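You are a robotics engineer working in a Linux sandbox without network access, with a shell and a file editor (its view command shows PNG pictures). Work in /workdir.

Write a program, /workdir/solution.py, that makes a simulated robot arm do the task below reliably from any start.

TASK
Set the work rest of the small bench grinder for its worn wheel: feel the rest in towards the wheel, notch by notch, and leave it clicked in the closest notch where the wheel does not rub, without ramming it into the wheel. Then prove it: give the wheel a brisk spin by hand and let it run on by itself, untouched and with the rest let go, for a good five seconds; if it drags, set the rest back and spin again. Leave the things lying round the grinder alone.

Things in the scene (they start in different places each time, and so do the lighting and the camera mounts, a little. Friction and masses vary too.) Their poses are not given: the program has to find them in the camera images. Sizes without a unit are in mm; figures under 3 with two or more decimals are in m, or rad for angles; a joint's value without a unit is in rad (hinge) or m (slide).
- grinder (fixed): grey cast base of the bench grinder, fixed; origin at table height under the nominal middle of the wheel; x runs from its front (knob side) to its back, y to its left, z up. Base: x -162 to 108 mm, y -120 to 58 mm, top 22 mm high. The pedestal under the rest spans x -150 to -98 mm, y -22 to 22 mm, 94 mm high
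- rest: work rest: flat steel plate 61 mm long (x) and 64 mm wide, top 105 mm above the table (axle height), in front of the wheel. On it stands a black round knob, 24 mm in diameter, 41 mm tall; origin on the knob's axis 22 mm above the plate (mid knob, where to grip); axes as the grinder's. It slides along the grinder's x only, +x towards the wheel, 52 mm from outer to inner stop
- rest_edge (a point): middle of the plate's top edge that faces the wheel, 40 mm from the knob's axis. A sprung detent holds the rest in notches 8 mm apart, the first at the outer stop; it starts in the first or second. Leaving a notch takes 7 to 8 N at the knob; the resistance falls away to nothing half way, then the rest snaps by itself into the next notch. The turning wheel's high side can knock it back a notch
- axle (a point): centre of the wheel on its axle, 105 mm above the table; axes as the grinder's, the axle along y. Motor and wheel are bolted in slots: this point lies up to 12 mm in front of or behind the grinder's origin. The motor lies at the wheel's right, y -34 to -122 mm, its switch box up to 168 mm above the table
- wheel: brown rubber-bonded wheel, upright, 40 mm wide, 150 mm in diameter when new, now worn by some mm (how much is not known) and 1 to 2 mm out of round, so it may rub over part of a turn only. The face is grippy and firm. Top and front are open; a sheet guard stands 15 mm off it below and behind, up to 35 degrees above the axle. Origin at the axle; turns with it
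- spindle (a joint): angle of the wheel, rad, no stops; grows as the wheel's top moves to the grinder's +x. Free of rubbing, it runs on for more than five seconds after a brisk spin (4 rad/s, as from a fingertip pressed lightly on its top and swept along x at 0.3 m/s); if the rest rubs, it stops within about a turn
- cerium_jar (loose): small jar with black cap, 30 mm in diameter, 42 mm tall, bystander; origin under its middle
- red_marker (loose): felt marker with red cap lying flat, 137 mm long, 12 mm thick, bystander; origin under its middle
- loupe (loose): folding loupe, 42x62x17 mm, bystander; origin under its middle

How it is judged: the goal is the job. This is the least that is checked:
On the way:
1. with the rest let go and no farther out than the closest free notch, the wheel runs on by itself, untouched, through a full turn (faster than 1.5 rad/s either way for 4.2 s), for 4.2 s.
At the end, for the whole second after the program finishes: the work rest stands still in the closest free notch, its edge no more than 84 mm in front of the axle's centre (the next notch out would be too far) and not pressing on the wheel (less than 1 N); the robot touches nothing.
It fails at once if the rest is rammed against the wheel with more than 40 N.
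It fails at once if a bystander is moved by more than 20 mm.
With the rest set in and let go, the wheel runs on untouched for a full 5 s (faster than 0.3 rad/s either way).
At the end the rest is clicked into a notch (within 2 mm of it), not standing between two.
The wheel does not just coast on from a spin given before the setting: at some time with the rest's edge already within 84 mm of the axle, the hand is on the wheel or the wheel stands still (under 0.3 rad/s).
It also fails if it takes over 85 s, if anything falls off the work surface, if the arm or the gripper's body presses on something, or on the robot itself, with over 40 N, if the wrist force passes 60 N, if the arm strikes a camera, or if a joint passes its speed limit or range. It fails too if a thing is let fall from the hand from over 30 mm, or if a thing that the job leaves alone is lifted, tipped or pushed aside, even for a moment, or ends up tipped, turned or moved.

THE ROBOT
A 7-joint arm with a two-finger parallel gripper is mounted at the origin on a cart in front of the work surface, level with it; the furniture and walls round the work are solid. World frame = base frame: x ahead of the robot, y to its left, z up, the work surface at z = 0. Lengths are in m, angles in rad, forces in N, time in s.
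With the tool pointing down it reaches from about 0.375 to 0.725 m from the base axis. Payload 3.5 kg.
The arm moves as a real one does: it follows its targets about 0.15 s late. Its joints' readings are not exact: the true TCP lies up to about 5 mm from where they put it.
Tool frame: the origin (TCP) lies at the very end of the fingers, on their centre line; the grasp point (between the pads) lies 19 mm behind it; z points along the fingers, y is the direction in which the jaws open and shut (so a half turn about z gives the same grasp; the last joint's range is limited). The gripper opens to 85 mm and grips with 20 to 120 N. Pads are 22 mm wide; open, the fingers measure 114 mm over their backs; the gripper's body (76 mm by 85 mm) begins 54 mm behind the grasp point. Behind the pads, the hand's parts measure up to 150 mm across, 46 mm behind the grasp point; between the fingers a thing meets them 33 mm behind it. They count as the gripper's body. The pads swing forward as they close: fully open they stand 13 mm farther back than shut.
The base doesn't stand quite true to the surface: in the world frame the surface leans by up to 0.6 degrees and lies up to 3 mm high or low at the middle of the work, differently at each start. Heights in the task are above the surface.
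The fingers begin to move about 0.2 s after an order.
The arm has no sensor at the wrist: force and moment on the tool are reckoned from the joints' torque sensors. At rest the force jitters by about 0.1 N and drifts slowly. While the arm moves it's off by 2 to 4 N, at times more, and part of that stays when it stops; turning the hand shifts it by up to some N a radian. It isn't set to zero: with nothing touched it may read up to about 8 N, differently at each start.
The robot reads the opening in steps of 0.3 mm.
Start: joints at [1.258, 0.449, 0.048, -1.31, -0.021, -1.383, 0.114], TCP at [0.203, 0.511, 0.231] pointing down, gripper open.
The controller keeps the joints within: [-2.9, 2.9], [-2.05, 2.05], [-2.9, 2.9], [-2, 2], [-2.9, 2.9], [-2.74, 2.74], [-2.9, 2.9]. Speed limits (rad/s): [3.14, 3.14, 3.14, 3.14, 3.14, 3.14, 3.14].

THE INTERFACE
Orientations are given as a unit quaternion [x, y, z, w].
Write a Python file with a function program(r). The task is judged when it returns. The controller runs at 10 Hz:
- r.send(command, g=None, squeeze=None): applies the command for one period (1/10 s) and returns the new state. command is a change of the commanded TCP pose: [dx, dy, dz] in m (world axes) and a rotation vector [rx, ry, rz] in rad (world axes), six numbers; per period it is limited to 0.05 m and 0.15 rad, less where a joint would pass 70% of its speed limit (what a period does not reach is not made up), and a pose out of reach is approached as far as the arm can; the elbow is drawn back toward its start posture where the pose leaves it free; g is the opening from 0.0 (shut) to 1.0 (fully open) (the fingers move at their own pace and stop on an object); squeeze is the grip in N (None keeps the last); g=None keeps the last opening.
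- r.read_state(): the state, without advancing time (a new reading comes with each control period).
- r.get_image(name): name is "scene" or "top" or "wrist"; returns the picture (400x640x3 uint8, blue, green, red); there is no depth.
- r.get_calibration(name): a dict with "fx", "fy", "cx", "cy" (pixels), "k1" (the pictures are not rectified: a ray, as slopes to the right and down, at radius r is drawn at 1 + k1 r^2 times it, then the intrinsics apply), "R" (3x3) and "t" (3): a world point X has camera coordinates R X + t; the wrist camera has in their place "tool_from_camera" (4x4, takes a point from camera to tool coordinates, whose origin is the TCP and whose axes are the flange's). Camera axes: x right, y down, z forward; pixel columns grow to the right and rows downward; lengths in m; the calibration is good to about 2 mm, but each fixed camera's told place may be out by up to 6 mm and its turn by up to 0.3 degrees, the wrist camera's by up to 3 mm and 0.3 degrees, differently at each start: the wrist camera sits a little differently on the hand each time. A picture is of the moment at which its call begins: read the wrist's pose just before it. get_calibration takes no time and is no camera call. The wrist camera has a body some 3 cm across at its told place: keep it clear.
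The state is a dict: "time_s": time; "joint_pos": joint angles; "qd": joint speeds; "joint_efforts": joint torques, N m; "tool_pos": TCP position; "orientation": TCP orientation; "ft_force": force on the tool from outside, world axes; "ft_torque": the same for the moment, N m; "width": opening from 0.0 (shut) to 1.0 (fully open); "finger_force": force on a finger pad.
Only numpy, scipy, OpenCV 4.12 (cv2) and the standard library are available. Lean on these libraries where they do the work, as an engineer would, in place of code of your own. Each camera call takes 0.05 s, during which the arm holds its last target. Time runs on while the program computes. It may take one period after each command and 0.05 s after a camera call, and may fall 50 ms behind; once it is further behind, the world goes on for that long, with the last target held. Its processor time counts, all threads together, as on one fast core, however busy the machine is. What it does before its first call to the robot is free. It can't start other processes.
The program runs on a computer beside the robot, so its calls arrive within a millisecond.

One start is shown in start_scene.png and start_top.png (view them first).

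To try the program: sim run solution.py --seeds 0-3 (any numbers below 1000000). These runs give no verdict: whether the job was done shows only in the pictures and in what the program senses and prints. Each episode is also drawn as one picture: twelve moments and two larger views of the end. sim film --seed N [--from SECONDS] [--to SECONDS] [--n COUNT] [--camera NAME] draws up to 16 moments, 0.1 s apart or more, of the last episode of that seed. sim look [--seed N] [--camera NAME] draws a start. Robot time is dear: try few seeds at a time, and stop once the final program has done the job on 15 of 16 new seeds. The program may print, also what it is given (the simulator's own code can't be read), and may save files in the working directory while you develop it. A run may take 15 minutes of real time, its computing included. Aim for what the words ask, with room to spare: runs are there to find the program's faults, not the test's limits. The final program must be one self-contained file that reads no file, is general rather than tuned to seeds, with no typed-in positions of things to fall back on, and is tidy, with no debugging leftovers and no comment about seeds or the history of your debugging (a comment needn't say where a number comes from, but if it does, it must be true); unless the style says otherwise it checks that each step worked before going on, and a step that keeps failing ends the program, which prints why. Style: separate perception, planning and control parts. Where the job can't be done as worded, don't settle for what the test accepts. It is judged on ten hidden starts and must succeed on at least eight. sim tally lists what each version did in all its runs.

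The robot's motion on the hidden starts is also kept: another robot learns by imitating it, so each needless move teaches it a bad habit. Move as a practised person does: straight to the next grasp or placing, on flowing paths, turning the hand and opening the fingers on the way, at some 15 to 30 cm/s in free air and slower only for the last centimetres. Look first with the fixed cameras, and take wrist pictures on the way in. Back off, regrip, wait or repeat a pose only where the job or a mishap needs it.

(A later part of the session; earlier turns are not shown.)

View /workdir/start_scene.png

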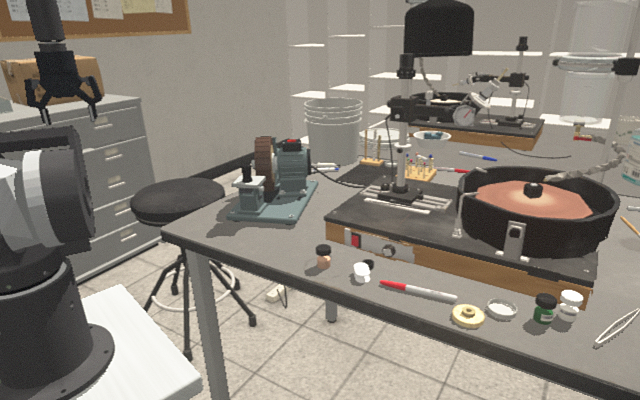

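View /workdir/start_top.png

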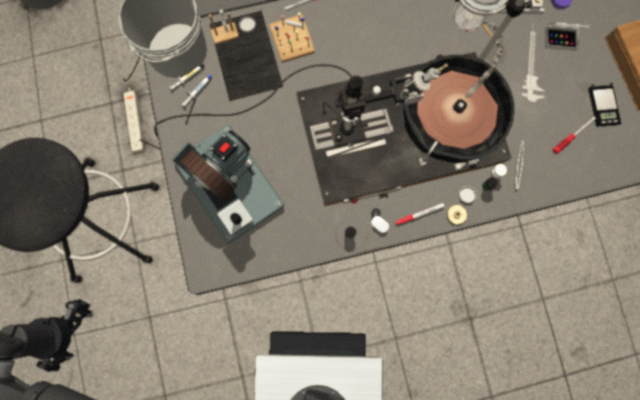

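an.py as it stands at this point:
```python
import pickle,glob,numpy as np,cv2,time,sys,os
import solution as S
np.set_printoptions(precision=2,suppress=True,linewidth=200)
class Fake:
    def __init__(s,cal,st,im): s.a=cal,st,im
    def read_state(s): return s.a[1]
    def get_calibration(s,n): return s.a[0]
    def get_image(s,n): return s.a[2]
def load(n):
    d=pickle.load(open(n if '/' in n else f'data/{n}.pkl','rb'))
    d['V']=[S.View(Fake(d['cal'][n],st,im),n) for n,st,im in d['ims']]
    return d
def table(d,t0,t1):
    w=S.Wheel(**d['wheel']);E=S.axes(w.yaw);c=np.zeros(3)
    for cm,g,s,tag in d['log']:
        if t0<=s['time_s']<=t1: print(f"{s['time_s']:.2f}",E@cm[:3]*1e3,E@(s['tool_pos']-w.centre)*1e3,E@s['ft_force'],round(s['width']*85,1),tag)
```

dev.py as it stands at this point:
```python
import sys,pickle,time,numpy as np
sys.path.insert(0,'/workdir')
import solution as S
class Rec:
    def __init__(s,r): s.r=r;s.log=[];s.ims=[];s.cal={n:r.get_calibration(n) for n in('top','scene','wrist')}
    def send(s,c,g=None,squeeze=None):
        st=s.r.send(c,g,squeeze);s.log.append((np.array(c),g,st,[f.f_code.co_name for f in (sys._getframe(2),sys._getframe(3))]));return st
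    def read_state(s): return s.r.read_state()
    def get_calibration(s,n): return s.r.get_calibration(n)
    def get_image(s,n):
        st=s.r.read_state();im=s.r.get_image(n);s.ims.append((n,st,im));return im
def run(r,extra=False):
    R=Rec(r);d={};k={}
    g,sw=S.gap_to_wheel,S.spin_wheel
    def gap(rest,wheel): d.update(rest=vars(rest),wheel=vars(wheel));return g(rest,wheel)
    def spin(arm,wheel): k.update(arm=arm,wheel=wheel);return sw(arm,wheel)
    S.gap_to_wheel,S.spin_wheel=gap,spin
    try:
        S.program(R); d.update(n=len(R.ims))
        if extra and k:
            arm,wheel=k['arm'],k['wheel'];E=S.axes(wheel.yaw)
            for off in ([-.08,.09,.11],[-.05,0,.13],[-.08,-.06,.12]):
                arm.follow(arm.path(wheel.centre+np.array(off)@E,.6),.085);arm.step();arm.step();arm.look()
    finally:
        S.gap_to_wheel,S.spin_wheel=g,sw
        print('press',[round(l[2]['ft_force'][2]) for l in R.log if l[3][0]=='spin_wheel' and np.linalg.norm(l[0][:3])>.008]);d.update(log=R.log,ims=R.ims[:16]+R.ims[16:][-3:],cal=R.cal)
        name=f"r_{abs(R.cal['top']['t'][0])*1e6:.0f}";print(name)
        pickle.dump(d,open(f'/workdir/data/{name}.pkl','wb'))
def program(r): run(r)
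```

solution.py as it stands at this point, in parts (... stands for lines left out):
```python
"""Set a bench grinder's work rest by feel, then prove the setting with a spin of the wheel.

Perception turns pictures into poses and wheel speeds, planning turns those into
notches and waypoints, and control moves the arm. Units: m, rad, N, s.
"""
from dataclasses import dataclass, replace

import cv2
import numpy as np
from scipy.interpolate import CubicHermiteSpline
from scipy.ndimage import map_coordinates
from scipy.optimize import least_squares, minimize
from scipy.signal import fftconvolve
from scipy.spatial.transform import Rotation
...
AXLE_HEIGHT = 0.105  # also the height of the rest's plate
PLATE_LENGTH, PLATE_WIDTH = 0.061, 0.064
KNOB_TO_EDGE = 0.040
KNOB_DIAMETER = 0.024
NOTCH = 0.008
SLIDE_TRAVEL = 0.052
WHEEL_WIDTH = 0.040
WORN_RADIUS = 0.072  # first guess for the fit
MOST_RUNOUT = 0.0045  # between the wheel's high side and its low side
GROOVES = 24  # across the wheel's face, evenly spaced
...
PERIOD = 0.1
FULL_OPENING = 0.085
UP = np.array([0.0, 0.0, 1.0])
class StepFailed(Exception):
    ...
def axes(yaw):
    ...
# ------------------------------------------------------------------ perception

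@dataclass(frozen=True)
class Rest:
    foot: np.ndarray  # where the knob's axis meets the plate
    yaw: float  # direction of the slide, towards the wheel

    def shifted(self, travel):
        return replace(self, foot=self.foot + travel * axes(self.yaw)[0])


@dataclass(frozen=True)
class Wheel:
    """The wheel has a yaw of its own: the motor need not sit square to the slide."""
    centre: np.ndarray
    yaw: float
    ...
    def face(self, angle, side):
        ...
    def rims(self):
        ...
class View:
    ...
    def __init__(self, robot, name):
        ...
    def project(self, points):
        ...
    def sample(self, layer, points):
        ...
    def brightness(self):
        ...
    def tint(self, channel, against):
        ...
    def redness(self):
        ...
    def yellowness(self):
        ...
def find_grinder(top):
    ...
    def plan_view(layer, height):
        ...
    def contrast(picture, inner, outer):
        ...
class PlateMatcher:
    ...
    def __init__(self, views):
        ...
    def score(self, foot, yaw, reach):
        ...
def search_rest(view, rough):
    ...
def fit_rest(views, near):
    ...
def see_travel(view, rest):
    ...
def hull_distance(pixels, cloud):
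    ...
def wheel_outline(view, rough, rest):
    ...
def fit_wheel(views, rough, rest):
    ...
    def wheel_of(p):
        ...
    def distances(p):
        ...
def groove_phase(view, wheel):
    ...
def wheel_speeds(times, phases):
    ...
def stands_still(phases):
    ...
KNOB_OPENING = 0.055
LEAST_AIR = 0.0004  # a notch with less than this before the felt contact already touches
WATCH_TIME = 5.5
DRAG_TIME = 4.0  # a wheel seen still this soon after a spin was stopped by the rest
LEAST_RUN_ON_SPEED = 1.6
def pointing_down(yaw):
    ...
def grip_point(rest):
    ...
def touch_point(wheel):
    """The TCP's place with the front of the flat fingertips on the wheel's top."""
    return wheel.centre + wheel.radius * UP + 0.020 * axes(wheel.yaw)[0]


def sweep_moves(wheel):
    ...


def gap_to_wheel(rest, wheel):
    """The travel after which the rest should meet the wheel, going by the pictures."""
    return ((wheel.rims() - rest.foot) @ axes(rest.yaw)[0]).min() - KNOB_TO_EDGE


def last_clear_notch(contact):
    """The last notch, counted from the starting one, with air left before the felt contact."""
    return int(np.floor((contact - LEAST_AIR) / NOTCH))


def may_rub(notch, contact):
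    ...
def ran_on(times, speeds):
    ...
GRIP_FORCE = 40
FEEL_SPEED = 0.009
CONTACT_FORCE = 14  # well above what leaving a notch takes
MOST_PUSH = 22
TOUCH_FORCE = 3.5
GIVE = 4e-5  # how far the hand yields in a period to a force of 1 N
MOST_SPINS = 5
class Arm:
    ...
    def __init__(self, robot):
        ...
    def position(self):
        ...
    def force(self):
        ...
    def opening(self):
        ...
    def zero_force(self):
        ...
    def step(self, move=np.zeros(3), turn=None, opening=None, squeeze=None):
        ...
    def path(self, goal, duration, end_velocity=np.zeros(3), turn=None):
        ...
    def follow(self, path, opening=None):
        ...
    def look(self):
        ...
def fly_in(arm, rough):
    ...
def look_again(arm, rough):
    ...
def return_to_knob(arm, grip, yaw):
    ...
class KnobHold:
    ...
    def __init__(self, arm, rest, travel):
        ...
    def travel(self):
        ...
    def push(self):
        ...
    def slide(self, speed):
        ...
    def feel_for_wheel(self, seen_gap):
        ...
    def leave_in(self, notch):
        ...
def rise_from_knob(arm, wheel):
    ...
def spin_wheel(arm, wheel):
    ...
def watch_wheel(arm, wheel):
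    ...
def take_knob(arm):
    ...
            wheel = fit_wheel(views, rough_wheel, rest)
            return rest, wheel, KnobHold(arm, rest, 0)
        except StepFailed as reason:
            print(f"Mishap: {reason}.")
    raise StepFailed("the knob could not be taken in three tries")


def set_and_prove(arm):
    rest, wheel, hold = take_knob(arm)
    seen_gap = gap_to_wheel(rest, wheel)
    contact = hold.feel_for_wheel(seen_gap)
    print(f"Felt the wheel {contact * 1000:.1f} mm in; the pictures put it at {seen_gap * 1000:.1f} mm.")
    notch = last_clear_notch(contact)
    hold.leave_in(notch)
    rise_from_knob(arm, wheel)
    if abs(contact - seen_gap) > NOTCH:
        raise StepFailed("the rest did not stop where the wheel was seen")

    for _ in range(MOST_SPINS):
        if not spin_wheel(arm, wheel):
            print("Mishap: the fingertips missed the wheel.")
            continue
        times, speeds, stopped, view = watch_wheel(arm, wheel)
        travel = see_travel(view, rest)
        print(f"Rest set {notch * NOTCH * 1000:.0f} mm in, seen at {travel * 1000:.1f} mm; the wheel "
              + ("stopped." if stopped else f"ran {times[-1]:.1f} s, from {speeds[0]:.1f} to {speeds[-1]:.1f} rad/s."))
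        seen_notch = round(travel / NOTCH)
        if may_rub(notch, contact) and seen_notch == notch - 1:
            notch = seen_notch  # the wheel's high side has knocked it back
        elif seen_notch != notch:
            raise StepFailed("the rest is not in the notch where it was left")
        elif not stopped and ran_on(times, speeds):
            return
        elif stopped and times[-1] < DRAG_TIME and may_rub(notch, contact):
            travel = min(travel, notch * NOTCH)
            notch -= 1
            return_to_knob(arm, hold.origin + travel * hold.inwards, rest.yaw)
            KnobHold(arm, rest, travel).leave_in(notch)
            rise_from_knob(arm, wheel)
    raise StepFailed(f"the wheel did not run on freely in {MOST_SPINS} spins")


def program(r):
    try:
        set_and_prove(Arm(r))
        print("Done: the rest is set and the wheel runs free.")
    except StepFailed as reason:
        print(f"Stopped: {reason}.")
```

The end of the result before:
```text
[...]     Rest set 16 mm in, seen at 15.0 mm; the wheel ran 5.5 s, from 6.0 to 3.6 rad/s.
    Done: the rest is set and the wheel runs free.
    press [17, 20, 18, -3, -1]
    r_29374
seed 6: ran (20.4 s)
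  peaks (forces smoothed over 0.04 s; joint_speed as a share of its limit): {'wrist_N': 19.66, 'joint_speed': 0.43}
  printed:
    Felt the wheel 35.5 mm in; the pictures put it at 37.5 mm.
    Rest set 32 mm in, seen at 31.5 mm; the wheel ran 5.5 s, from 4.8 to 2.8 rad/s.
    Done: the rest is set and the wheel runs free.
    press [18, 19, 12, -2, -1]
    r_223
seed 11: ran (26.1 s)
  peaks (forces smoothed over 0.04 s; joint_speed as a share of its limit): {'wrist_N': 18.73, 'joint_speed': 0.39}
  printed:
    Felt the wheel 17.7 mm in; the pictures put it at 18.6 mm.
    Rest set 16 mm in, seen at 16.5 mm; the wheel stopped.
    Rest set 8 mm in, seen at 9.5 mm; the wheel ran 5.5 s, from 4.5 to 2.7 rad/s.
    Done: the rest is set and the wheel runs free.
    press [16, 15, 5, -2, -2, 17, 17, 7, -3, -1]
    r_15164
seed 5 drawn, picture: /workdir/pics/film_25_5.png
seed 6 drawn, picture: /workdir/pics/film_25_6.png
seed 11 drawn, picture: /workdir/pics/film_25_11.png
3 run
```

```bash
cd /workdir; python3 - <<'E'
s=open('solution.py').read()
def rep(a,b):
    global s
    assert s.count(a)==1,a
    s=s.replace(a,b)
rep("""The TCP's place with the front of the flat fingertips on the wheel's top.""","The TCP's place with the fingertips just behind the wheel's top, where the flick begins.")
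rep("from dataclasses import dataclass, replace","from dataclasses import dataclass")
rep('''
    def shifted(self, travel):
        return replace(self, foot=self.foot + travel * axes(self.yaw)[0])
''','')
rep('''        elif not stopped and ran_on(times, speeds):
            return
''','''        elif not stopped and ran_on(times, speeds):
            return edge_to_axle(rest, wheel, contact - notch * NOTCH)
''')
rep("def last_clear_notch",'''def edge_to_axle(rest, wheel, air):
    """About how far in front of the axle the rest's edge stands, given the air felt between it and the wheel."""
    return ((wheel.centre - wheel.rims()) @ axes(rest.yaw)[0]).max() + air


def last_clear_notch''')
rep('''        set_and_prove(Arm(r))
        print("Done: the rest is set and the wheel runs free.")''','''        distance = set_and_prove(Arm(r))
        print(f"Done: the wheel runs free, the rest's edge about {distance * 1000:.0f} mm from the axle.")''')
rep('''def set_and_prove(arm):
''','''def set_and_prove(arm):
    """Do the whole job; returns about how far the rest's edge was left from the axle."""
''')
open('solution.py','w').write(s)
E
cat solution.py; awk 'length>120' solution.py; sim run solution.py --seeds 100-107
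```

```text
"""Set a bench grinder's work rest by feel, then prove the setting with a spin of the wheel.

Perception turns pictures into poses and wheel speeds, planning turns those into
notches and waypoints, and control moves the arm. Units: m, rad, N, s.
"""
from dataclasses import dataclass

import cv2
import numpy as np
from scipy.interpolate import CubicHermiteSpline
from scipy.ndimage import map_coordinates
from scipy.optimize import least_squares, minimize
from scipy.signal import fftconvolve
from scipy.spatial.transform import Rotation

# The grinder
AXLE_HEIGHT = 0.105  # also the height of the rest's plate
PLATE_LENGTH, PLATE_WIDTH = 0.061, 0.064
KNOB_TO_EDGE = 0.040
KNOB_DIAMETER = 0.024
NOTCH = 0.008
SLIDE_TRAVEL = 0.052
WHEEL_WIDTH = 0.040
WORN_RADIUS = 0.072  # first guess for the fit
MOST_RUNOUT = 0.0045  # between the wheel's high side and its low side
GROOVES = 24  # across the wheel's face, evenly spaced

# The robot
PERIOD = 0.1
FULL_OPENING = 0.085
UP = np.array([0.0, 0.0, 1.0])


class StepFailed(Exception):
    """A step of the job did not work; the message says why."""


def axes(yaw):
    """Rows: the x, y and z axes of an upright frame turned by yaw."""
    return Rotation.from_euler("z", yaw).as_matrix().T


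# ------------------------------------------------------------------ perception

@dataclass(frozen=True)
class Rest:
    foot: np.ndarray  # where the knob's axis meets the plate
    yaw: float  # direction of the slide, towards the wheel


@dataclass(frozen=True)
class Wheel:
    """The wheel has a yaw of its own: the motor need not sit square to the slide."""
    centre: np.ndarray
    yaw: float
    radius: float

    def face(self, angle, side):
        """Points on the face, by angle from the top towards the back and by offset along the axle."""
        local = np.broadcast_arrays(self.radius * np.sin(angle), side, self.radius * np.cos(angle))
        return self.centre + np.stack(local, -1) @ axes(self.yaw)

    def rims(self):
        angle = np.linspace(0, 2 * np.pi, 72, endpoint=False)[:, None]
        return self.face(angle, np.array([-0.5, 0.5]) * WHEEL_WIDTH).reshape(-1, 3)


class View:
    """A picture together with the pose its camera had."""

    def __init__(self, robot, name):
        state, cal = robot.read_state(), robot.get_calibration(name)
        self.time = state["time_s"]
        self.image = robot.get_image(name)
        self.focal, self.middle = np.array([cal["fx"], cal["fy"]]), np.array([cal["cx"], cal["cy"]])
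        self.k1 = cal["k1"]
        if "tool_from_camera" in cal:
            mount = np.asarray(cal["tool_from_camera"])
            hand = Rotation.from_quat(state["orientation"]).as_matrix()
            self.turn, self.eye = hand @ mount[:3, :3], state["tool_pos"] + hand @ mount[:3, 3]
        else:
            self.turn = np.asarray(cal["R"]).T
            self.eye = -self.turn @ cal["t"]

    def project(self, points):
        local = (points - self.eye) @ self.turn
        slope = local[..., :2] / local[..., 2:]
        return slope * (1 + self.k1 * (slope ** 2).sum(-1, keepdims=True)) * self.focal + self.middle

    def sample(self, layer, points):
        """Values of a layer of this picture where the world points appear."""
        pixel = self.project(points)
        return map_coordinates(layer, [pixel[..., 1], pixel[..., 0]], order=1, mode="nearest")

    def brightness(self):
        grey = cv2.cvtColor(self.image, cv2.COLOR_BGR2GRAY).astype(np.float32)
        return np.log(cv2.GaussianBlur(grey, (0, 0), 0.7) + 8)

    def tint(self, channel, against):
        """One colour channel against another, which shadows leave nearly unchanged."""
        first, second = (cv2.GaussianBlur(np.float32(self.image[..., c]), (0, 0), 0.8) for c in (channel, against))
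        return (first - second) / (first + second + 6)

    def redness(self):
        """High on the wheel, low on the grinder's base."""
        return self.tint(2, 1)

    def yellowness(self):
        """Higher on wood than on the wheel."""
        return self.tint(1, 0)


def find_grinder(top):
    """Rough rest and wheel from above: a brown bar with a black knob on a bright plate off one end."""
    cell = 0.005
    grid = np.stack(np.meshgrid(np.arange(0.2, 0.9, cell), np.arange(-0.75, 0.75, cell), indexing="ij"), -1)

    def plan_view(layer, height):
        return top.sample(layer, np.dstack([grid, np.full(grid.shape[:2], height)]))

    def contrast(picture, inner, outer):
        return fftconvolve(picture, np.float32(inner / inner.sum() - outer / outer.sum()), "same")

    x, y = np.mgrid[-15:16, -15:16] * cell
    redness = top.redness()
    brown = np.clip(plan_view(redness, AXLE_HEIGHT + 0.05) - np.median(redness), 0, 0.12) / 0.12
    yaws = np.radians(np.arange(0, 180, 7.5))
    bars = []
    for yaw in yaws:
        along, across = abs(x * np.cos(yaw) + y * np.sin(yaw)), abs(y * np.cos(yaw) - x * np.sin(yaw))
        bars.append(contrast(brown, (along < 0.06) & (across < 0.018),
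                             (along < 0.06) & (across > 0.026) & (across < 0.04)))
    bar, bar_yaw = np.max(bars, 0), yaws[np.argmax(bars, 0)]
    radius = np.hypot(x, y)
    knob = contrast(plan_view(top.brightness(), AXLE_HEIGHT + 0.02), abs(radius - 0.022) < 0.004, radius < 0.009)

    found = []
    for peak in map(tuple, np.argwhere((bar > 0.35) & (bar == cv2.dilate(bar, np.ones((9, 9)))))):
        to_wheel = grid[peak] - grid
        distance, along = np.linalg.norm(to_wheel, axis=-1), to_wheel @ axes(bar_yaw[peak])[0, :2]
        fitting = knob * ((distance > 0.1) & (distance < 0.19) & (abs(along) > 0.9 * distance))
        spot = np.unravel_index(fitting.argmax(), fitting.shape)
        rest = Rest(np.r_[grid[spot], AXLE_HEIGHT], np.arctan2(*to_wheel[spot][::-1]))
        wheel = Wheel(np.r_[grid[peak], AXLE_HEIGHT], bar_yaw[peak] - np.pi * (along[spot] < 0), WORN_RADIUS)
        found.append((bar[peak] * fitting[spot], rest, wheel))
    score, rest, wheel = max(found, key=lambda entry: entry[0], default=(0, None, None))
    if score < 0.3:
        raise StepFailed("the grinder is not to be seen in the top picture")
    return rest, wheel


class PlateMatcher:
    """Scores poses of the rest by how well its plate's outline lies on edges in the views."""

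    def __init__(self, views):
        self.layers = [(view, 2 * view.brightness() + 10 * view.redness()) for view in views]
        normals = np.repeat([[1, 0, 0], [-1, 0, 0], [0, 1, 0], [0, -1, 0]], 14, 0)
        along = np.tile(np.linspace(-0.9, 0.9, 14), 4)[:, None] * np.cross(UP, normals)
        points = (normals + along) * [PLATE_LENGTH / 2, PLATE_WIDTH / 2, 0] + [KNOB_TO_EDGE - PLATE_LENGTH / 2, 0, 0]
        behind_knob = (normals[:, 0] < 0) & (abs(points[:, 1]) < 0.016)
        self.points, self.normals = points[~behind_knob], normals[~behind_knob]

    def score(self, foot, yaw, reach):
        """Mean step from reach outside the outline to reach inside it, for one foot or many."""
        pairs = np.stack([self.points - reach * self.normals, self.points + reach * self.normals])
        pairs = foot[..., None, None, :] + pairs @ axes(yaw)
        steps = [-np.diff(view.sample(layer, pairs), axis=-2) for view, layer in self.layers]
        return np.tanh(np.concatenate(steps, -1)).mean((-2, -1))


def search_rest(view, rough):
    """The rest's pose to a few mm, from a grid round a rough pose."""
    matcher = PlateMatcher([view])
    span = np.arange(-0.018, 0.019, 0.003)
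    feet = rough.foot + np.stack(np.meshgrid(span, span, [0]), -1).reshape(-1, 3)
    yaws = rough.yaw + np.radians(np.arange(-9, 10, 3))
    scores = np.array([matcher.score(feet, yaw, 0.003) for yaw in yaws])
    best_yaw, best_foot = np.unravel_index(scores.argmax(), scores.shape)
    return Rest(feet[best_foot], yaws[best_yaw])


def fit_rest(views, near):
    """The rest's pose to about a mm, from wrist views and a pose near it."""
    matcher = PlateMatcher(views)
    pose = np.r_[near.foot, near.yaw]
    for reach in (0.002, 0.001):
        simplex = pose + np.vstack([np.zeros(4), np.diag([1, 1, 2, 15]) * reach])
        fit = minimize(lambda p: -matcher.score(p[:3], p[3], reach), pose, method="Nelder-Mead",
                       options=dict(initial_simplex=simplex, xatol=1e-4, fatol=1e-3, maxfev=90))
        pose = fit.x
    if -fit.fun < 0.35:
        raise StepFailed("the rest's plate is not to be made out in the wrist pictures")
    return Rest(pose[:3], pose[3])


def see_travel(view, rest):
    """How far along its slide the rest now stands from the given pose."""
    travel = np.arange(-2 * NOTCH, SLIDE_TRAVEL, 0.0005)
    scores = PlateMatcher([view]).score(rest.foot + travel[:, None] * axes(rest.yaw)[0], rest.yaw, 0.0015)
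    return travel[scores.argmax()]


def hull_distance(pixels, cloud):
    """How far the pixels lie outside the convex hull of a cloud of pixels; negative inside."""
    hull = cloud[cv2.convexHull(np.float32(cloud), returnPoints=False)[:, 0]]
    sides = np.roll(hull, -1, 0) - hull
    normals = sides[:, ::-1] * [1, -1] / np.linalg.norm(sides, axis=1, keepdims=True)
    return (pixels @ normals.T - (hull * normals).sum(1)).max(1)


def wheel_outline(view, rough, rest):
    """Pixels on the outer border of the brown patch that lies where the wheel is expected."""
    bare_plate = rest.foot + np.linspace([0.03, -0.02, 0], [0.03, 0.02, 0]) @ axes(rest.yaw)
    red, yellow = (tint - np.median(view.sample(tint, bare_plate)) for tint in (view.redness(), view.yellowness()))
    brown = cv2.morphologyEx(np.uint8((red > 0.055) & (yellow < 0.16)), cv2.MORPH_OPEN, np.ones((3, 3)))
    expected = cv2.fillConvexPoly(np.zeros_like(brown), cv2.convexHull(np.int32(view.project(rough.rims()))), 1)
    labels = cv2.connectedComponents(brown)[1]
    overlap = labels[(brown & expected) > 0]
    if overlap.size == 0:
        return np.empty((0, 2))
    patch = np.uint8(labels == np.bincount(overlap).argmax())
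    border = max(cv2.findContours(patch, cv2.RETR_EXTERNAL, cv2.CHAIN_APPROX_NONE)[0], key=len)[:, 0]
    outer = border[hull_distance(border, border) > -2]
    return outer[((outer > 2) & (outer < np.array(patch.shape[::-1]) - 3)).all(1)][::4]


def fit_wheel(views, rough, rest):
    """The cylinder, its axle level with the plate, whose silhouettes match the brown patches."""
    outlines = [wheel_outline(view, rough, rest) for view in views]
    if sum(map(len, outlines)) < 50:
        raise StepFailed("the wheel is not to be seen in the wrist pictures")

    def wheel_of(p):
        return Wheel(np.r_[p[:2], rest.foot[2]], p[2], p[3])

    def distances(p):
        rims = wheel_of(p).rims()
        return np.concatenate([hull_distance(outline, view.project(rims)) for view, outline in zip(views, outlines)])

    p = np.r_[rough.centre[:2], rough.yaw, rough.radius]
    for tolerance in (5, 1):
        fit = least_squares(distances, p, loss="cauchy", f_scale=tolerance, x_scale=[1e-3, 1e-3, 0.015, 1e-3],
                            max_nfev=15, xtol=1e-4, ftol=1e-3)
        p = fit.x
    if np.mean(abs(fit.fun) < 2) < 0.4 or not 0.06 < p[3] < 0.08:
        raise StepFailed("the brown patch in the wrist pictures does not fit a wheel")
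    return wheel_of(p)


def groove_phase(view, wheel):
    """Phase of the grooves on the upper front of the face; it grows as the top moves to the front."""
    angle = np.linspace(-0.9, 0.15, 160)
    stripes = view.sample(view.brightness(), wheel.face(angle[:, None], np.linspace(-0.012, 0.012, 9)))
    profile = np.median(stripes, 1)[:, None]
    grooves = cv2.morphologyEx(profile, cv2.MORPH_BLACKHAT, np.ones((15, 1)))[:, 0]
    return np.angle((grooves * np.hanning(len(angle))) @ np.exp(-1j * GROOVES * angle))


def wheel_speeds(times, phases):
    """Speeds from pairs of pictures. The grooves all look alike, so a speed is known only up to
    a groove per pair; the last and slowest is below that, and the others join up with it."""
    advance = np.diff(phases)[:, 0] % (2 * np.pi)
    return np.unwrap(advance[::-1])[::-1] / GROOVES / np.diff(times)[:, 0]


def stands_still(phases):
    """Whether the grooves kept their place through the last five pairs of pictures."""
    return len(phases) >= 5 and np.ptp(np.unwrap(np.ravel(phases[-5:]))) < 0.2


# -------------------------------------------------------------------- planning

KNOB_OPENING = 0.055
LEAST_AIR = 0.0004  # a notch with less than this before the felt contact already touches
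WATCH_TIME = 5.5
DRAG_TIME = 4.0  # a wheel seen still this soon after a spin was stopped by the rest
LEAST_RUN_ON_SPEED = 1.6


def pointing_down(yaw):
    """The hand upright, its jaws opening across the direction yaw."""
    return Rotation.from_euler("xz", [np.pi, yaw])


def grip_point(rest):
    """The TCP's place with the pads round the knob and the fingertips clear of the plate."""
    return rest.foot + 0.014 * UP


def touch_point(wheel):
    """The TCP's place with the fingertips just behind the wheel's top, where the flick begins."""
    return wheel.centre + wheel.radius * UP + 0.020 * axes(wheel.yaw)[0]


def sweep_moves(wheel):
    """The moves, one a period, that flick the wheel's top to the front and lift off it."""
    strokes = [(0.008, 0.0022), (0.027, 0.0012), (0.038, 0.0), (0.028, 0.011), (0.011, 0.011), (0.003, 0.003)]
    return [rise * UP - stroke * axes(wheel.yaw)[0] for stroke, rise in strokes]


def gap_to_wheel(rest, wheel):
    """The travel after which the rest should meet the wheel, going by the pictures."""
    return ((wheel.rims() - rest.foot) @ axes(rest.yaw)[0]).min() - KNOB_TO_EDGE


def edge_to_axle(rest, wheel, air):
    """About how far in front of the axle the rest's edge stands, given the air felt between it and the wheel."""
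    return ((wheel.centre - wheel.rims()) @ axes(rest.yaw)[0]).max() + air


def last_clear_notch(contact):
    """The last notch, counted from the starting one, with air left before the felt contact."""
    return int(np.floor((contact - LEAST_AIR) / NOTCH))


def may_rub(notch, contact):
    """Whether the wheel's high side could reach a rest in this notch."""
    return contact - notch * NOTCH < MOST_RUNOUT


def ran_on(times, speeds):
    """Whether a watched run was long enough and brisk enough to prove the setting."""
    return times[-1] >= WATCH_TIME and speeds[times < 4.5].min() > LEAST_RUN_ON_SPEED and speeds.min() > 0.6


# --------------------------------------------------------------------- control

GRIP_FORCE = 40
FEEL_SPEED = 0.009
CONTACT_FORCE = 14  # well above what leaving a notch takes
MOST_PUSH = 22
TOUCH_FORCE = 3.5
GIVE = 4e-5  # how far the hand yields in a period to a force of 1 N
MOST_SPINS = 5


class Arm:
    """Keeps the commanded pose and moves it along smooth paths."""

    def __init__(self, robot):
        self.robot = robot
        self.state = robot.read_state()
        self.target = np.array(self.state["tool_pos"])
        self.turn = Rotation.from_quat(self.state["orientation"])
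        self.velocity = np.zeros(3)
        self.idle_force = np.zeros(3)

    @property
    def position(self):
        return self.state["tool_pos"]

    @property
    def force(self):
        return self.state["ft_force"] - self.idle_force

    @property
    def opening(self):
        return self.state["width"] * FULL_OPENING

    def zero_force(self):
        self.idle_force = np.array(self.state["ft_force"])

    def step(self, move=np.zeros(3), turn=None, opening=None, squeeze=None):
        turn = self.turn if turn is None else turn
        share = None if opening is None else opening / FULL_OPENING
        self.state = self.robot.send(np.r_[move, (turn * self.turn.inv()).as_rotvec()], share, squeeze)
        self.target, self.turn, self.velocity = self.target + move, turn, move / PERIOD

    def path(self, goal, duration, end_velocity=np.zeros(3), turn=None):
        """The poses, one a period, that lead on from the present motion to the goal."""
        shares = np.linspace(0, 1, round(duration / PERIOD) + 1)[1:]
        curve = CubicHermiteSpline([0, 1], [self.target, goal], np.array([self.velocity, end_velocity]) * duration)
        swing = np.zeros(3) if turn is None else (turn * self.turn.inv()).as_rotvec()
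        return [(curve(u), Rotation.from_rotvec(swing * u * u * (3 - 2 * u)) * self.turn) for u in shares]

    def follow(self, path, opening=None):
        for point, turn in path:
            self.step(point - self.target, turn, opening)

    def look(self):
        return View(self.robot, "wrist")


def fly_in(arm, rough):
    """Fly in over the knob, taking wrist pictures on the way; returns them and a closer pose of the rest."""
    path = arm.path(rough.foot + 0.105 * UP, 2.3, -0.08 * UP, pointing_down(rough.yaw))
    views = []
    for stretch in (path[:15], path[15:18], path[18:21]):
        arm.follow(stretch, KNOB_OPENING)
        views.append(arm.look())
    arm.follow(path[21:22])
    near = search_rest(views[1], rough)
    arm.follow(path[22:])
    return views, near


def look_again(arm, rough):
    """After a mishap, let go, rise and take fresh wrist pictures; returns the same as fly_in."""
    arm.follow(arm.path(arm.target, 0.4), KNOB_OPENING)
    arm.follow(arm.path(np.r_[arm.target[:2], rough.foot[2] + 0.13], 0.7))
    views = []
    for offset in ([0.04, 0.03, 0.14], [0, 0, 0.11]):
        arm.follow(arm.path(rough.foot + np.array(offset) @ axes(rough.yaw), 0.6))
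        arm.step()
        views.append(arm.look())
    return views, search_rest(views[1], rough)


def return_to_knob(arm, grip, yaw):
    """From beside the wheel, come in over the knob and down round it."""
    arm.follow(arm.path(grip + 0.05 * UP, 0.6, -0.09 * UP, pointing_down(yaw)), KNOB_OPENING)
    arm.follow(arm.path(grip, 0.8))


class KnobHold:
    """The hand closed on the knob. Travel is counted along the slide from the starting notch."""

    def __init__(self, arm, rest, travel):
        self.arm, self.inwards = arm, axes(rest.yaw)[0]
        for _ in range(3):
            arm.step(opening=0, squeeze=GRIP_FORCE)
        arm.zero_force()
        for _ in range(10):
            arm.step()
            if arm.state["finger_force"] > GRIP_FORCE / 2:
                break
        if abs(arm.opening - KNOB_DIAMETER) > 0.005:
            raise StepFailed("the fingers did not close on the knob")
        self.origin = arm.position - travel * self.inwards

    @property
    def travel(self):
        return (self.arm.position - self.origin) @ self.inwards

    @property
    def push(self):
        return -self.arm.force @ self.inwards

    def slide(self, speed):
        """Move along the slide for one period, yielding across it."""
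        across = self.arm.force + self.push * self.inwards
        self.arm.step(speed * PERIOD * self.inwards + GIVE * across)

    def feel_for_wheel(self, seen_gap):
        """Click the rest inwards until it meets more than a detent; returns the travel there."""
        for _ in range(round(1.5 * SLIDE_TRAVEL / FEEL_SPEED / PERIOD)):
            self.slide(FEEL_SPEED)
            if self.push > (CONTACT_FORCE if self.travel > seen_gap - 0.005 else MOST_PUSH):
                return self.travel
        raise StepFailed("the rest met neither the wheel nor its stop")

    def leave_in(self, notch):
        """Draw the rest back until it clicks into the notch, take the load off it and let go."""
        for _ in range(40):
            if self.travel < notch * NOTCH + 0.003:
                break
            self.slide(-1.5 * FEEL_SPEED)
        for _ in range(8):
            self.slide(-1.5 * GIVE * self.push / PERIOD)
            if abs(self.push) < 5:
                break
        if abs(self.travel - notch * NOTCH) > 0.003:
            raise StepFailed("the rest did not click into its notch")
        for _ in range(10):
            self.arm.step(opening=KNOB_OPENING)
            if self.arm.opening > KNOB_DIAMETER + 0.006:
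                return
        raise StepFailed("the fingers did not open")


def rise_from_knob(arm, wheel):
    """Lift the open fingers off the knob and swing towards the wheel's top."""
    ahead = axes(wheel.yaw)[0]
    clear = np.r_[arm.target[:2], touch_point(wheel)[2] + 0.012] + 0.02 * ahead
    arm.follow(arm.path(clear, 0.6, 0.15 * ahead + 0.1 * UP))


def spin_wheel(arm, wheel):
    """Set the shut fingertips on the wheel's top and flick it to the front; returns whether they bore on it."""
    creep = -0.0006 * UP
    arm.follow(arm.path(touch_point(wheel) + 0.008 * UP, 0.9, creep / PERIOD, pointing_down(wheel.yaw)), 0)
    arm.step(creep)
    arm.zero_force()
    for _ in range(32):
        arm.step(creep)
        if arm.force[2] > TOUCH_FORCE:
            break
    else:
        raise StepFailed("the fingertips did not meet the wheel")
    pressed = 0
    for move in sweep_moves(wheel):
        arm.step(move)
        pressed = max(pressed, arm.force[2])
    return pressed > TOUCH_FORCE + 2


def watch_wheel(arm, wheel):
    """Keep clear and watch until the wheel stops or has run long enough.

    Returns the times since the hand left it, its speeds, whether it stopped, and the last view.
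    """
    start, times, phases = arm.state["time_s"], [], []
    while not stands_still(phases) and (not times or times[-1][0] < WATCH_TIME):
        arm.step()
        pair = arm.look(), arm.look()
        times.append([view.time - start for view in pair])
        phases.append([groove_phase(view, wheel) for view in pair])
    return np.array(times)[:, 0], wheel_speeds(times, phases), stands_still(phases), pair[1]


# --------------------------------------------------------------------- the job

def take_knob(arm):
    """Find the grinder and grip the rest's knob; returns the rest, the wheel and the hold."""
    rough_rest, rough_wheel = find_grinder(View(arm.robot, "top"))
    for get_views in (fly_in, look_again, look_again):
        try:
            views, near = get_views(arm, rough_rest)
            rest = fit_rest(views, near)
            arm.follow(arm.path(grip_point(rest), 1.0, turn=pointing_down(rest.yaw)))
            wheel = fit_wheel(views, rough_wheel, rest)
            return rest, wheel, KnobHold(arm, rest, 0)
        except StepFailed as reason:
            print(f"Mishap: {reason}.")
    raise StepFailed("the knob could not be taken in three tries")


def set_and_prove(arm):
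    """Do the whole job; returns about how far the rest's edge was left from the axle."""
    rest, wheel, hold = take_knob(arm)
    seen_gap = gap_to_wheel(rest, wheel)
    contact = hold.feel_for_wheel(seen_gap)
    print(f"Felt the wheel {contact * 1000:.1f} mm in; the pictures put it at {seen_gap * 1000:.1f} mm.")
    notch = last_clear_notch(contact)
    hold.leave_in(notch)
    rise_from_knob(arm, wheel)
    if abs(contact - seen_gap) > NOTCH:
        raise StepFailed("the rest did not stop where the wheel was seen")

    for _ in range(MOST_SPINS):
        if not spin_wheel(arm, wheel):
            print("Mishap: the fingertips missed the wheel.")
            continue
        times, speeds, stopped, view = watch_wheel(arm, wheel)
        travel = see_travel(view, rest)
        print(f"Rest set {notch * NOTCH * 1000:.0f} mm in, seen at {travel * 1000:.1f} mm; the wheel "
              + ("stopped." if stopped else f"ran {times[-1]:.1f} s, from {speeds[0]:.1f} to {speeds[-1]:.1f} rad/s."))
        seen_notch = round(travel / NOTCH)
        if may_rub(notch, contact) and seen_notch == notch - 1:
            notch = seen_notch  # the wheel's high side has knocked it back
        elif seen_notch != notch:
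            raise StepFailed("the rest is not in the notch where it was left")
        elif not stopped and ran_on(times, speeds):
            return edge_to_axle(rest, wheel, contact - notch * NOTCH)
        elif stopped and times[-1] < DRAG_TIME and may_rub(notch, contact):
            travel = min(travel, notch * NOTCH)
            notch -= 1
            return_to_knob(arm, hold.origin + travel * hold.inwards, rest.yaw)
            KnobHold(arm, rest, travel).leave_in(notch)
            rise_from_knob(arm, wheel)
    raise StepFailed(f"the wheel did not run on freely in {MOST_SPINS} spins")


def program(r):
    try:
        distance = set_and_prove(Arm(r))
        print(f"Done: the wheel runs free, the rest's edge about {distance * 1000:.0f} mm from the axle.")
    except StepFailed as reason:
        print(f"Stopped: {reason}.")
seed 100: ran (24.07 s, 0.57 s of it while the program computed)
  peaks (forces smoothed over 0.04 s; joint_speed as a share of its limit): {'wrist_N': 26.68, 'joint_speed': 0.5}
  printed:
    Mishap: the brown patch in the wrist pictures does not fit a wheel.
    Felt the wheel 35.1 mm in; the pictures put it at 41.0 mm.
    Rest set 32 mm in, seen at 32.5 mm; the wheel ran 5.5 s, from 5.2 to 3.2 rad/s.
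    Done: the wheel runs free, the rest's edge about 75 mm from the axle.
seed 101: ran (18.63 s, 0.53 s of it while the program computed)
  peaks (forces smoothed over 0.04 s; joint_speed as a share of its limit): {'wrist_N': 21.96, 'joint_speed': 0.43}
  printed:
    Felt the wheel 19.8 mm in; the pictures put it at 21.4 mm.
    Rest set 16 mm in, seen at 15.5 mm; the wheel ran 5.5 s, from 5.0 to 3.0 rad/s.
    Done: the wheel runs free, the rest's edge about 77 mm from the axle.
seed 102: ran (26.57 s, 0.38 s of it while the program computed)
  peaks (forces smoothed over 0.04 s; joint_speed as a share of its limit): {'wrist_N': 20.86, 'joint_speed': 0.41}
  printed:
    Felt the wheel 25.3 mm in; the pictures put it at 26.5 mm.
    Rest set 24 mm in, seen at 23.0 mm; the wheel stopped.
    Rest set 24 mm in, seen at 23.5 mm; the wheel ran 5.5 s, from 5.2 to 1.9 rad/s.
    Done: the wheel runs free, the rest's edge about 77 mm from the axle.
seed 103: ran (20.72 s, 0.82 s of it while the program computed)
  peaks (forces smoothed over 0.04 s; joint_speed as a share of its limit): {'wrist_N': 19.58, 'joint_speed': 0.37}
  printed:
    Felt the wheel 35.4 mm in; the pictures put it at 37.4 mm.
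    Rest set 32 mm in, seen at 31.5 mm; the wheel ran 5.5 s, from 5.3 to 2.1 rad/s.
    Done: the wheel runs free, the rest's edge about 78 mm from the axle.
seed 104: ran (18.6 s)
  peaks (forces smoothed over 0.04 s; joint_speed as a share of its limit): {'wrist_N': 20.09, 'joint_speed': 0.48}
  printed:
    Felt the wheel 20.8 mm in; the pictures put it at 23.1 mm.
    Rest set 16 mm in, seen at 17.5 mm; the wheel ran 5.5 s, from 5.0 to 2.9 rad/s.
    Done: the wheel runs free, the rest's edge about 80 mm from the axle.
seed 105: ran (19.89 s, 0.39 s of it while the program computed)
  peaks (forces smoothed over 0.04 s; joint_speed as a share of its limit): {'wrist_N': 21.39, 'joint_speed': 0.47}
  printed:
    Felt the wheel 24.1 mm in; the pictures put it at 26.0 mm.
    Rest set 16 mm in, seen at 16.0 mm; the wheel ran 5.5 s, from 5.8 to 3.6 rad/s.
    Done: the wheel runs free, the rest's edge about 83 mm from the axle.
seed 106: ran (28.6 s)
  peaks (forces smoothed over 0.04 s; joint_speed as a share of its limit): {'wrist_N': 22.31, 'joint_speed': 0.45}
  printed:
    Felt the wheel 41.3 mm in; the pictures put it at 43.2 mm.
    Rest set 40 mm in, seen at 39.0 mm; the wheel stopped.
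    Rest set 32 mm in, seen at 35.0 mm; the wheel ran 5.5 s, from 5.3 to 3.2 rad/s.
    Done: the wheel runs free, the rest's edge about 84 mm from the axle.
seed 107: ran (26.7 s)
  peaks (forces smoothed over 0.04 s; joint_speed as a share of its limit): {'wrist_N': 20.34, 'joint_speed': 0.41}
  printed:
    Felt the wheel 32.7 mm in; the pictures put it at 34.5 mm.
    Rest set 32 mm in, seen at 30.0 mm; the wheel stopped.
    Rest set 24 mm in, seen at 23.0 mm; the wheel ran 5.5 s, from 5.1 to 3.0 rad/s.
    Done: the wheel runs free, the rest's edge about 85 mm from the axle.
seed 100 drawn, picture: /workdir/pics/film_33_100.png
seed 101 drawn, picture: /workdir/pics/film_33_101.png
seed 102 drawn, picture: /workdir/pics/film_33_102.png
seed 103 drawn, picture: /workdir/pics/film_33_103.png
seed 104 drawn, picture: /workdir/pics/film_33_104.png
seed 105 drawn, picture: /workdir/pics/film_33_105.png
seed 106 drawn, picture: /workdir/pics/film_33_106.png
seed 107 drawn, picture: /workdir/pics/film_33_107.png
8 run
```

```bash
cd /workdir; python3 - <<'E'
s=open('dev.py').read()
s=s.replace("    S.gap_to_wheel,S.spin_wheel=gap,spin\n","""    S.gap_to_wheel,S.spin_wheel=gap,spin
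    ww=S.watch_wheel
    def watch(arm,wheel):
        o=ww(arm,wheel);print(' speeds',np.round(o[1],1).tolist());return o
    S.watch_wheel=watch
""").replace("S.gap_to_wheel,S.spin_wheel=g,sw","S.gap_to_wheel,S.spin_wheel,S.watch_wheel=g,sw,ww\n        T=np.array([l[2]['time_s'] for l in R.log]);x=np.diff(T)*20;print('stalls',[(round(T[i],1),round(x[i]/20,2),R.log[i+1][3]) for i in np.where(abs(x-np.round(x))>.1)[0]])")
open('dev.py','w').write(s)
E
sim run dev.py --seeds 100,102,103,106
```

```text
seed 100: ran (15.7 s)
  peaks (forces smoothed over 0.04 s; joint_speed as a share of its limit): {'wrist_N': 28.23, 'joint_speed': 0.27}
  printed:
    Felt the wheel 35.1 mm in; the pictures put it at 40.4 mm.
    Stopped: the fingertips did not meet the wheel.
    stalls []
    press []
    r_51311
seed 102: ran (26.5 s)
  peaks (forces smoothed over 0.04 s; joint_speed as a share of its limit): {'wrist_N': 21.12, 'joint_speed': 0.41}
  printed:
    Felt the wheel 25.3 mm in; the pictures put it at 26.6 mm.
     speeds [4.4, 4.4, 4.4, 4.4, 4.3, 4.3, 4.1, 3.3, 3.2, 3.1, 3.1, 3.0, 2.9, 3.0, 2.9, 2.8, 2.7, 2.7, 2.6, 2.2, 1.1, 1.0, 1.0, 0.9, 0.8, 0.8, 0.8, 0.7]
    Rest set 24 mm in, seen at 24.0 mm; the wheel ran 5.5 s, from 4.4 to 0.7 rad/s.
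     speeds [5.7, 5.6, 5.1, 4.8, 4.7, 4.7, 4.6, 4.6, 4.5, 4.4, 3.7, 3.6, 3.5, 3.4, 3.4, 3.3, 3.3, 3.2, 3.2, 3.1, 3.0, 2.4, 1.8, 1.8, 1.7, 1.6, 1.6, 1.5]
    Rest set 24 mm in, seen at 24.0 mm; the wheel ran 5.5 s, from 5.7 to 1.5 rad/s.
    Done: the wheel runs free, the rest's edge about 77 mm from the axle.
    stalls []
    press [18, 22, 14, -2, 0, 18, 19, 16, -1, -1]
    r_58735
seed 103: ran (19.9 s)
  peaks (forces smoothed over 0.04 s; joint_speed as a share of its limit): {'wrist_N': 18.24, 'joint_speed': 0.37}
  printed:
    Felt the wheel 35.3 mm in; the pictures put it at 37.4 mm.
     speeds [5.3, 4.8, 4.7, 4.6, 4.5, 4.5, 4.5, 4.4, 4.3, 4.0, 3.7, 3.6, 3.5, 3.4, 3.4, 3.4, 3.3, 3.3, 3.2, 3.1, 2.7, 2.4, 2.3, 2.2, 2.2, 2.1, 2.1, 2.0]
    Rest set 32 mm in, seen at 31.5 mm; the wheel ran 5.5 s, from 5.3 to 2.0 rad/s.
    Done: the wheel runs free, the rest's edge about 78 mm from the axle.
    stalls []
    press [19, 19, 16, 1, 3]
    r_17383
seed 106: ran (28.6 s)
  peaks (forces smoothed over 0.04 s; joint_speed as a share of its limit): {'wrist_N': 22.31, 'joint_speed': 0.45}
  printed:
    Felt the wheel 41.3 mm in; the pictures put it at 43.2 mm.
     speeds [6.4, 5.2, 5.2, 5.2, 5.2, 5.2]
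    Rest set 40 mm in, seen at 39.0 mm; the wheel stopped.
     speeds [5.3, 5.2, 5.1, 5.1, 5.1, 5.1, 4.9, 4.8, 4.6, 4.5, 4.5, 4.5, 4.5, 4.4, 4.3, 4.1, 4.0, 3.9, 3.9, 3.8, 3.8, 3.8, 3.7, 3.6, 3.5, 3.4, 3.3, 3.2]
    Rest set 32 mm in, seen at 35.0 mm; the wheel ran 5.5 s, from 5.3 to 3.2 rad/s.
    Done: the wheel runs free, the rest's edge about 84 mm from the axle.
    stalls []
    press [19, 21, 18, -1, 0, 19, 22, 18, -2, 0]
    r_1436
seed 100 drawn, picture: /workdir/pics/film_37_100.png
seed 102 drawn, picture: /workdir/pics/film_37_102.png
seed 103 drawn, picture: /workdir/pics/film_37_103.png
seed 106 drawn, picture: /workdir/pics/film_37_106.png
4 run
```

```bash
cd /workdir; cat > an4.py <<'E'
from an import *
ims=[]
for n in sys.argv[1:]:
    d=load(n);w=S.Wheel(**d['wheel']);rest=S.Rest(**d['rest']);V=d['V']
    r0,w0=S.find_grinder(V[0]); row=[]
    E=S.axes(rest.yaw);print(n,E@(w.centre-rest.foot)*1e3,np.degrees(w.yaw-rest.yaw),w.radius*1e3,rest.foot*1e3)
    for v in V[1:4]+V[-1:]:
        im=v.image.copy()
        for u in v.project(w.rims()): cv2.circle(im,tuple(np.round(u).astype(int)),0,(255,0,255),-1)
        for u in S.wheel_outline(v,w0,rest): cv2.circle(im,tuple(u),1,(0,255,0),-1)
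        tr=S.see_travel(v,rest)
        for u in v.project(rest.foot+tr*E[0]+S.PlateMatcher([v]).points@E): cv2.circle(im,tuple(np.round(u).astype(int)),0,(0,0,255),-1)
        row.append(im[:300,180:])
    ims.append(np.hstack(row))
cv2.imwrite('a.png',np.vstack(ims))
E
python3 an4.py r_51311 r_1436 r_17383
```

View /workdir/a.png

```text
r_51311 [161.74  -3.74   0.  ] 8.799490472278768 79.25432614305497 [485.   209.47 105.25]
r_1436 [158.36  -0.78   0.  ] 13.642587946172489 72.53522261100976 [500.49 132.24 105.83]
r_17383 [152.23  -0.4    0.  ] 12.96449835858669 72.19779417576704 [468.25 132.45 102.4 ]
```

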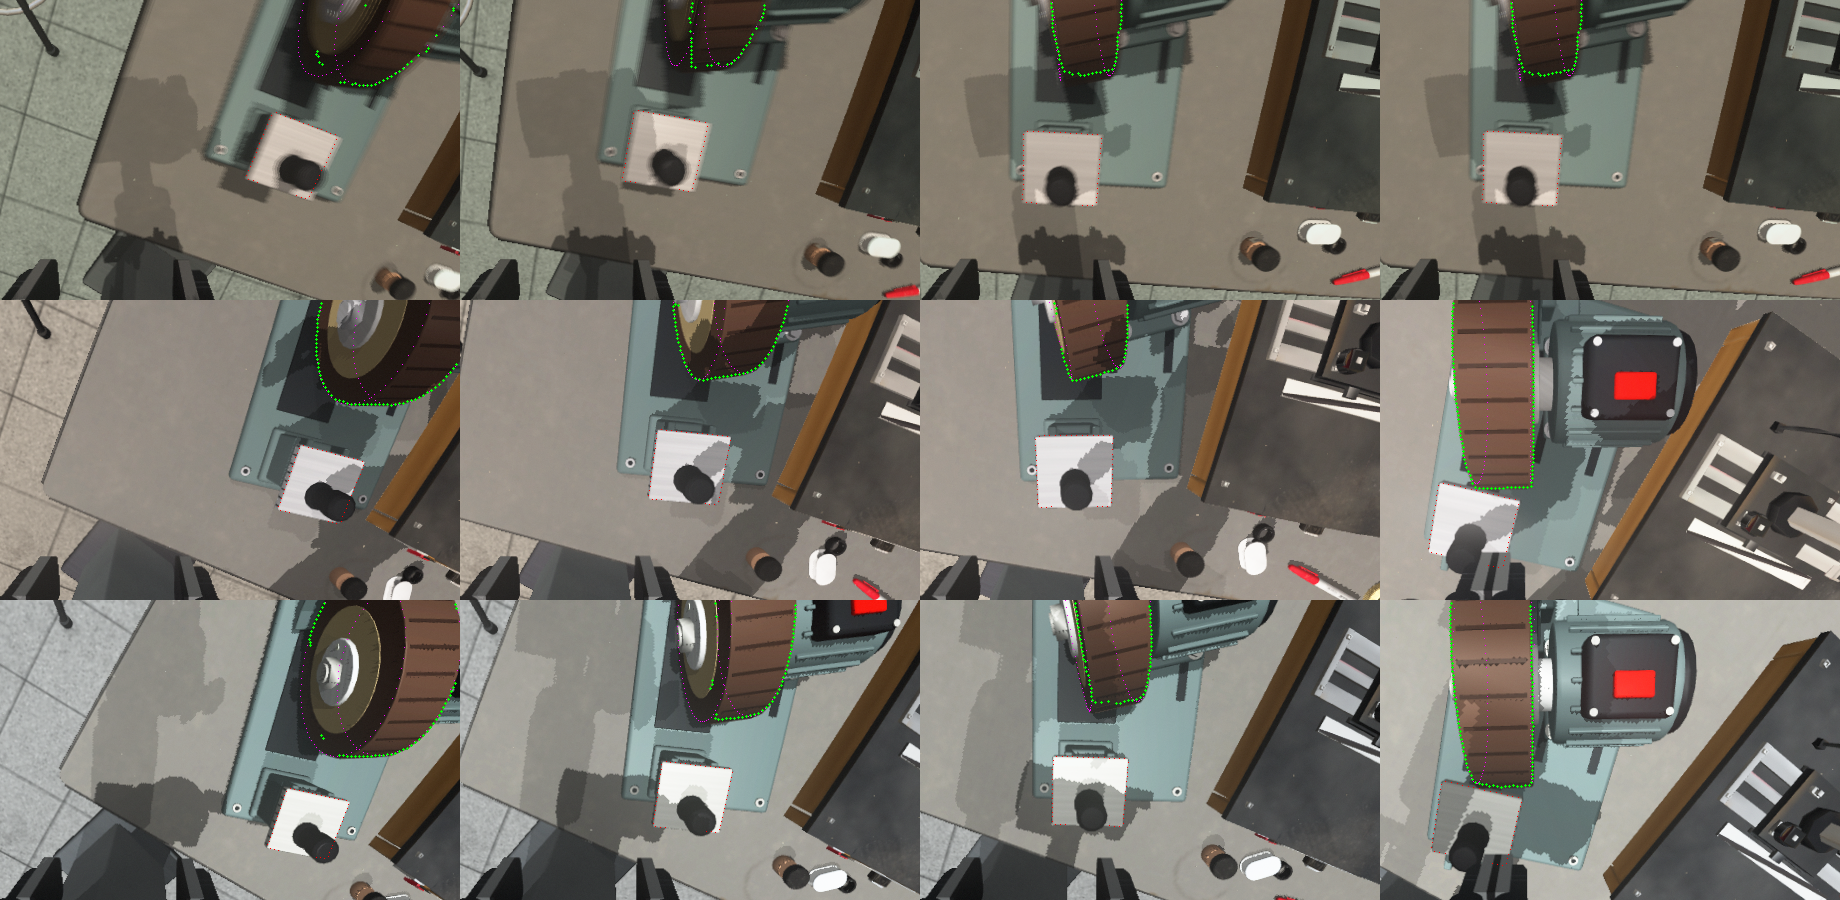

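```bash
cd /workdir; python3 - <<'E'
s=open('solution.py').read()
def rep(a,b):
    global s
    assert s.count(a)==1,a
    s=s.replace(a,b)
a=s.index("def hull_distance"); b=s.index("def groove_phase")
s=s[:a]+'''def silhouette_score(layers, wheel, reach):
    """Mean step in redness across the wheel's silhouette, over reach pixels to either side."""
    rims, total, weight = wheel.rims(), 0, 1e-6
    for view, redness in layers:
        pixels = view.project(rims)
        corners = pixels[cv2.convexHull(np.float32(pixels), returnPoints=False)[:, 0]]
        sides = np.roll(corners, -1, 0) - corners
        lengths = np.linalg.norm(sides, axis=1)
        outwards = sides[:, ::-1] * [1, -1] / lengths[:, None]
        points = corners + np.array([0.2, 0.5, 0.8])[:, None, None] * sides
        inside, outside = (map_coordinates(redness, (points + way * outwards).T[::-1], order=1, cval=np.nan).T
                           for way in (-reach, reach))
        steps = np.tanh((inside - outside) / 0.1)
        total, weight = total + np.nansum(steps * lengths), weight + (np.isfinite(steps) * lengths).sum()
    return total / weight


def fit_wheel(views, rough, rest):
    """The cylinder, its axle level with the plate, whose silhouette best parts brown from the rest."""
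    layers = [(view, view.redness()) for view in views]

    def wheel_of(p):
        return Wheel(np.r_[p[:2], rest.foot[2]], p[2], p[3])

    def cost(p, reach):
        return 0.01 * ((p[3] - WORN_RADIUS) / 0.003) ** 2 - silhouette_score(layers, wheel_of(p), reach)

    p = np.r_[rough.centre[:2], rough.yaw, rough.radius]
    for reach in (12, 5, 2):
        p, misfit = descend(lambda q: cost(q, reach), p, np.array([1, 1, 15, 0.4]) * 0.0006 * reach, 50)
    if -misfit < 0.3:
        raise StepFailed("the wheel is not to be made out in the wrist pictures")
    return wheel_of(p)


'''+s[b:]
a=s.index("        simplex = pose"); b=s.index('        raise StepFailed("the rest\'s plate is not')
s=s[:a]+'''        pose, misfit = descend(lambda p: -matcher.score(p[:3], p[3], reach), pose, np.array([1, 1, 2, 15]) * reach, 90)
    if -misfit < 0.35:
'''+s[b:]
rep("def search_rest",'''def descend(cost, start, strides, evaluations):
    """A nearby minimum of the cost, and its value."""
    simplex = start + np.vstack([0 * strides, np.diag(strides)])
    fit = minimize(cost, start, method="Nelder-Mead",
                   options=dict(initial_simplex=simplex, xatol=1e-4, fatol=1e-3, maxfev=evaluations))
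    return fit.x, fit.fun


def search_rest''')
a=s.index("    def tint(self"); b=s.index("def find_grinder")
s=s[:a]+'''    def redness(self):
        """Red against green, which shadows hardly change: high on the wheel, low on the grinder's base."""
        green, red = (cv2.GaussianBlur(np.float32(self.image[..., channel]), (0, 0), 0.8) for channel in (1, 2))
        return (red - green) / (red + green + 6)


'''+s[b:]
rep("import least_squares, minimize","import minimize")
rep('''    return Rotation.from_euler("z", yaw).as_matrix().T''','''    cos, sin = np.cos(yaw), np.sin(yaw)
    return np.array([[cos, sin, 0], [-sin, cos, 0], [0, 0, 1]])''')
open('solution.py','w').write(s)
E
cat > an5.py <<'E'
from an import *
cv2.setNumThreads(1)
for f in sorted(glob.glob('data/r_*')):
    d=load(f);rest=S.Rest(**d['rest']);V=d['V'];E=S.axes(rest.yaw)
    r0,w0=S.find_grinder(V[0])
    P=[l[2]['tool_pos'] for l in d['log'] if l[3][1]=='feel_for_wheel']; c=(P[-1]-P[0])@E[0]
    t=time.time();w=S.fit_wheel(V[1:4],w0,rest);t=time.time()-t
    L=[(v,v.redness()) for v in V[1:4]]
    tr=S.see_travel(V[-1],rest)*1e3
    print(f[5:-4].ljust(8),'rough',E[:2]@(r0.foot-rest.foot)*1e3,E[:2]@(w0.centre-w.centre)*1e3,np.degrees([r0.yaw-rest.yaw,w0.yaw-w.yaw]),'fit',np.array([(E@(w.centre-rest.foot))[1]*1e3,np.degrees(w.yaw-rest.yaw),w.radius*1e3,(S.gap_to_wheel(rest,w)-c)*1e3,S.silhouette_score(L,w,2),S.PlateMatcher(V[1:4]).score(rest.foot,rest.yaw,.001),t,(tr+4)%8-4]))
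E
OPENBLAS_NUM_THREADS=1 python3 an5.py
```

```text
r_1436   rough [-8.19 -3.94] [-26.52 -11.48] [-3.44 -4.59] fit [-0.65 14.9  69.94  0.65  0.84  0.67  0.14  3.  ]
r_15164  rough [-10.9   -1.61] [-11.14  -0.42] [ 0.61 -0.24] fit [ 0.22 13.11 71.03  0.08  0.68  0.73  0.14  1.5 ]
r_16274  rough [ 0.14 -2.53] [-3.32 -5.78] [-1.41 -4.47] fit [-0.13 13.97 72.78  0.83  0.86  0.76  0.14 -0.5 ]
r_17383  rough [1.76 8.03] [-4.2  6.9] [-0.33  3.18] fit [ 0.28 13.68 74.28  0.87  0.69  0.72  0.17 -0.5 ]
r_223    rough [-3.27 -1.83] [-7.97 -5.07] [-1.42 -2.14] fit [-0.42 14.25 73.21  0.98  0.89  0.82  0.13 -0.5 ]
r_29374  rough [-4.49 -4.46] [-15.42  -5.83] [-0.73 -0.13] fit [-0.29 14.28 73.61  1.39  0.89  0.71  0.13 -1.  ]
r_51311  rough [ -9.2  -12.24] [-15.02 -11.87] [-0.06 -0.93] fit [-0.52 13.06 74.66  0.48  0.57  0.61  0.13  0.  ]
r_5605   rough [-0.07 -6.93] [-12.91  -7.52] [-0.69  1.08] fit [-0.91 14.36 72.74 -0.05  0.85  0.64  0.16 -1.  ]
r_58735  rough [ 1.49 -4.59] [ 0.33 -5.43] [-0.81  0.12] fit [-1.16 13.64 74.    0.35  0.89  0.76  0.14  0.  ]
r_6391   rough [-0.54  1.27] [-19.69  -7.75] [-3.88 -2.27] fit [-0.39 13.13 74.09  1.37  0.7   0.65  0.14 -0.5 ]
r_67045  rough [-5.54 -7.48] [-12.69  -6.25] [-0.31 -2.42] fit [-2.04 12.9  73.2   0.48  0.89  0.62  0.16  0.  ]
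```

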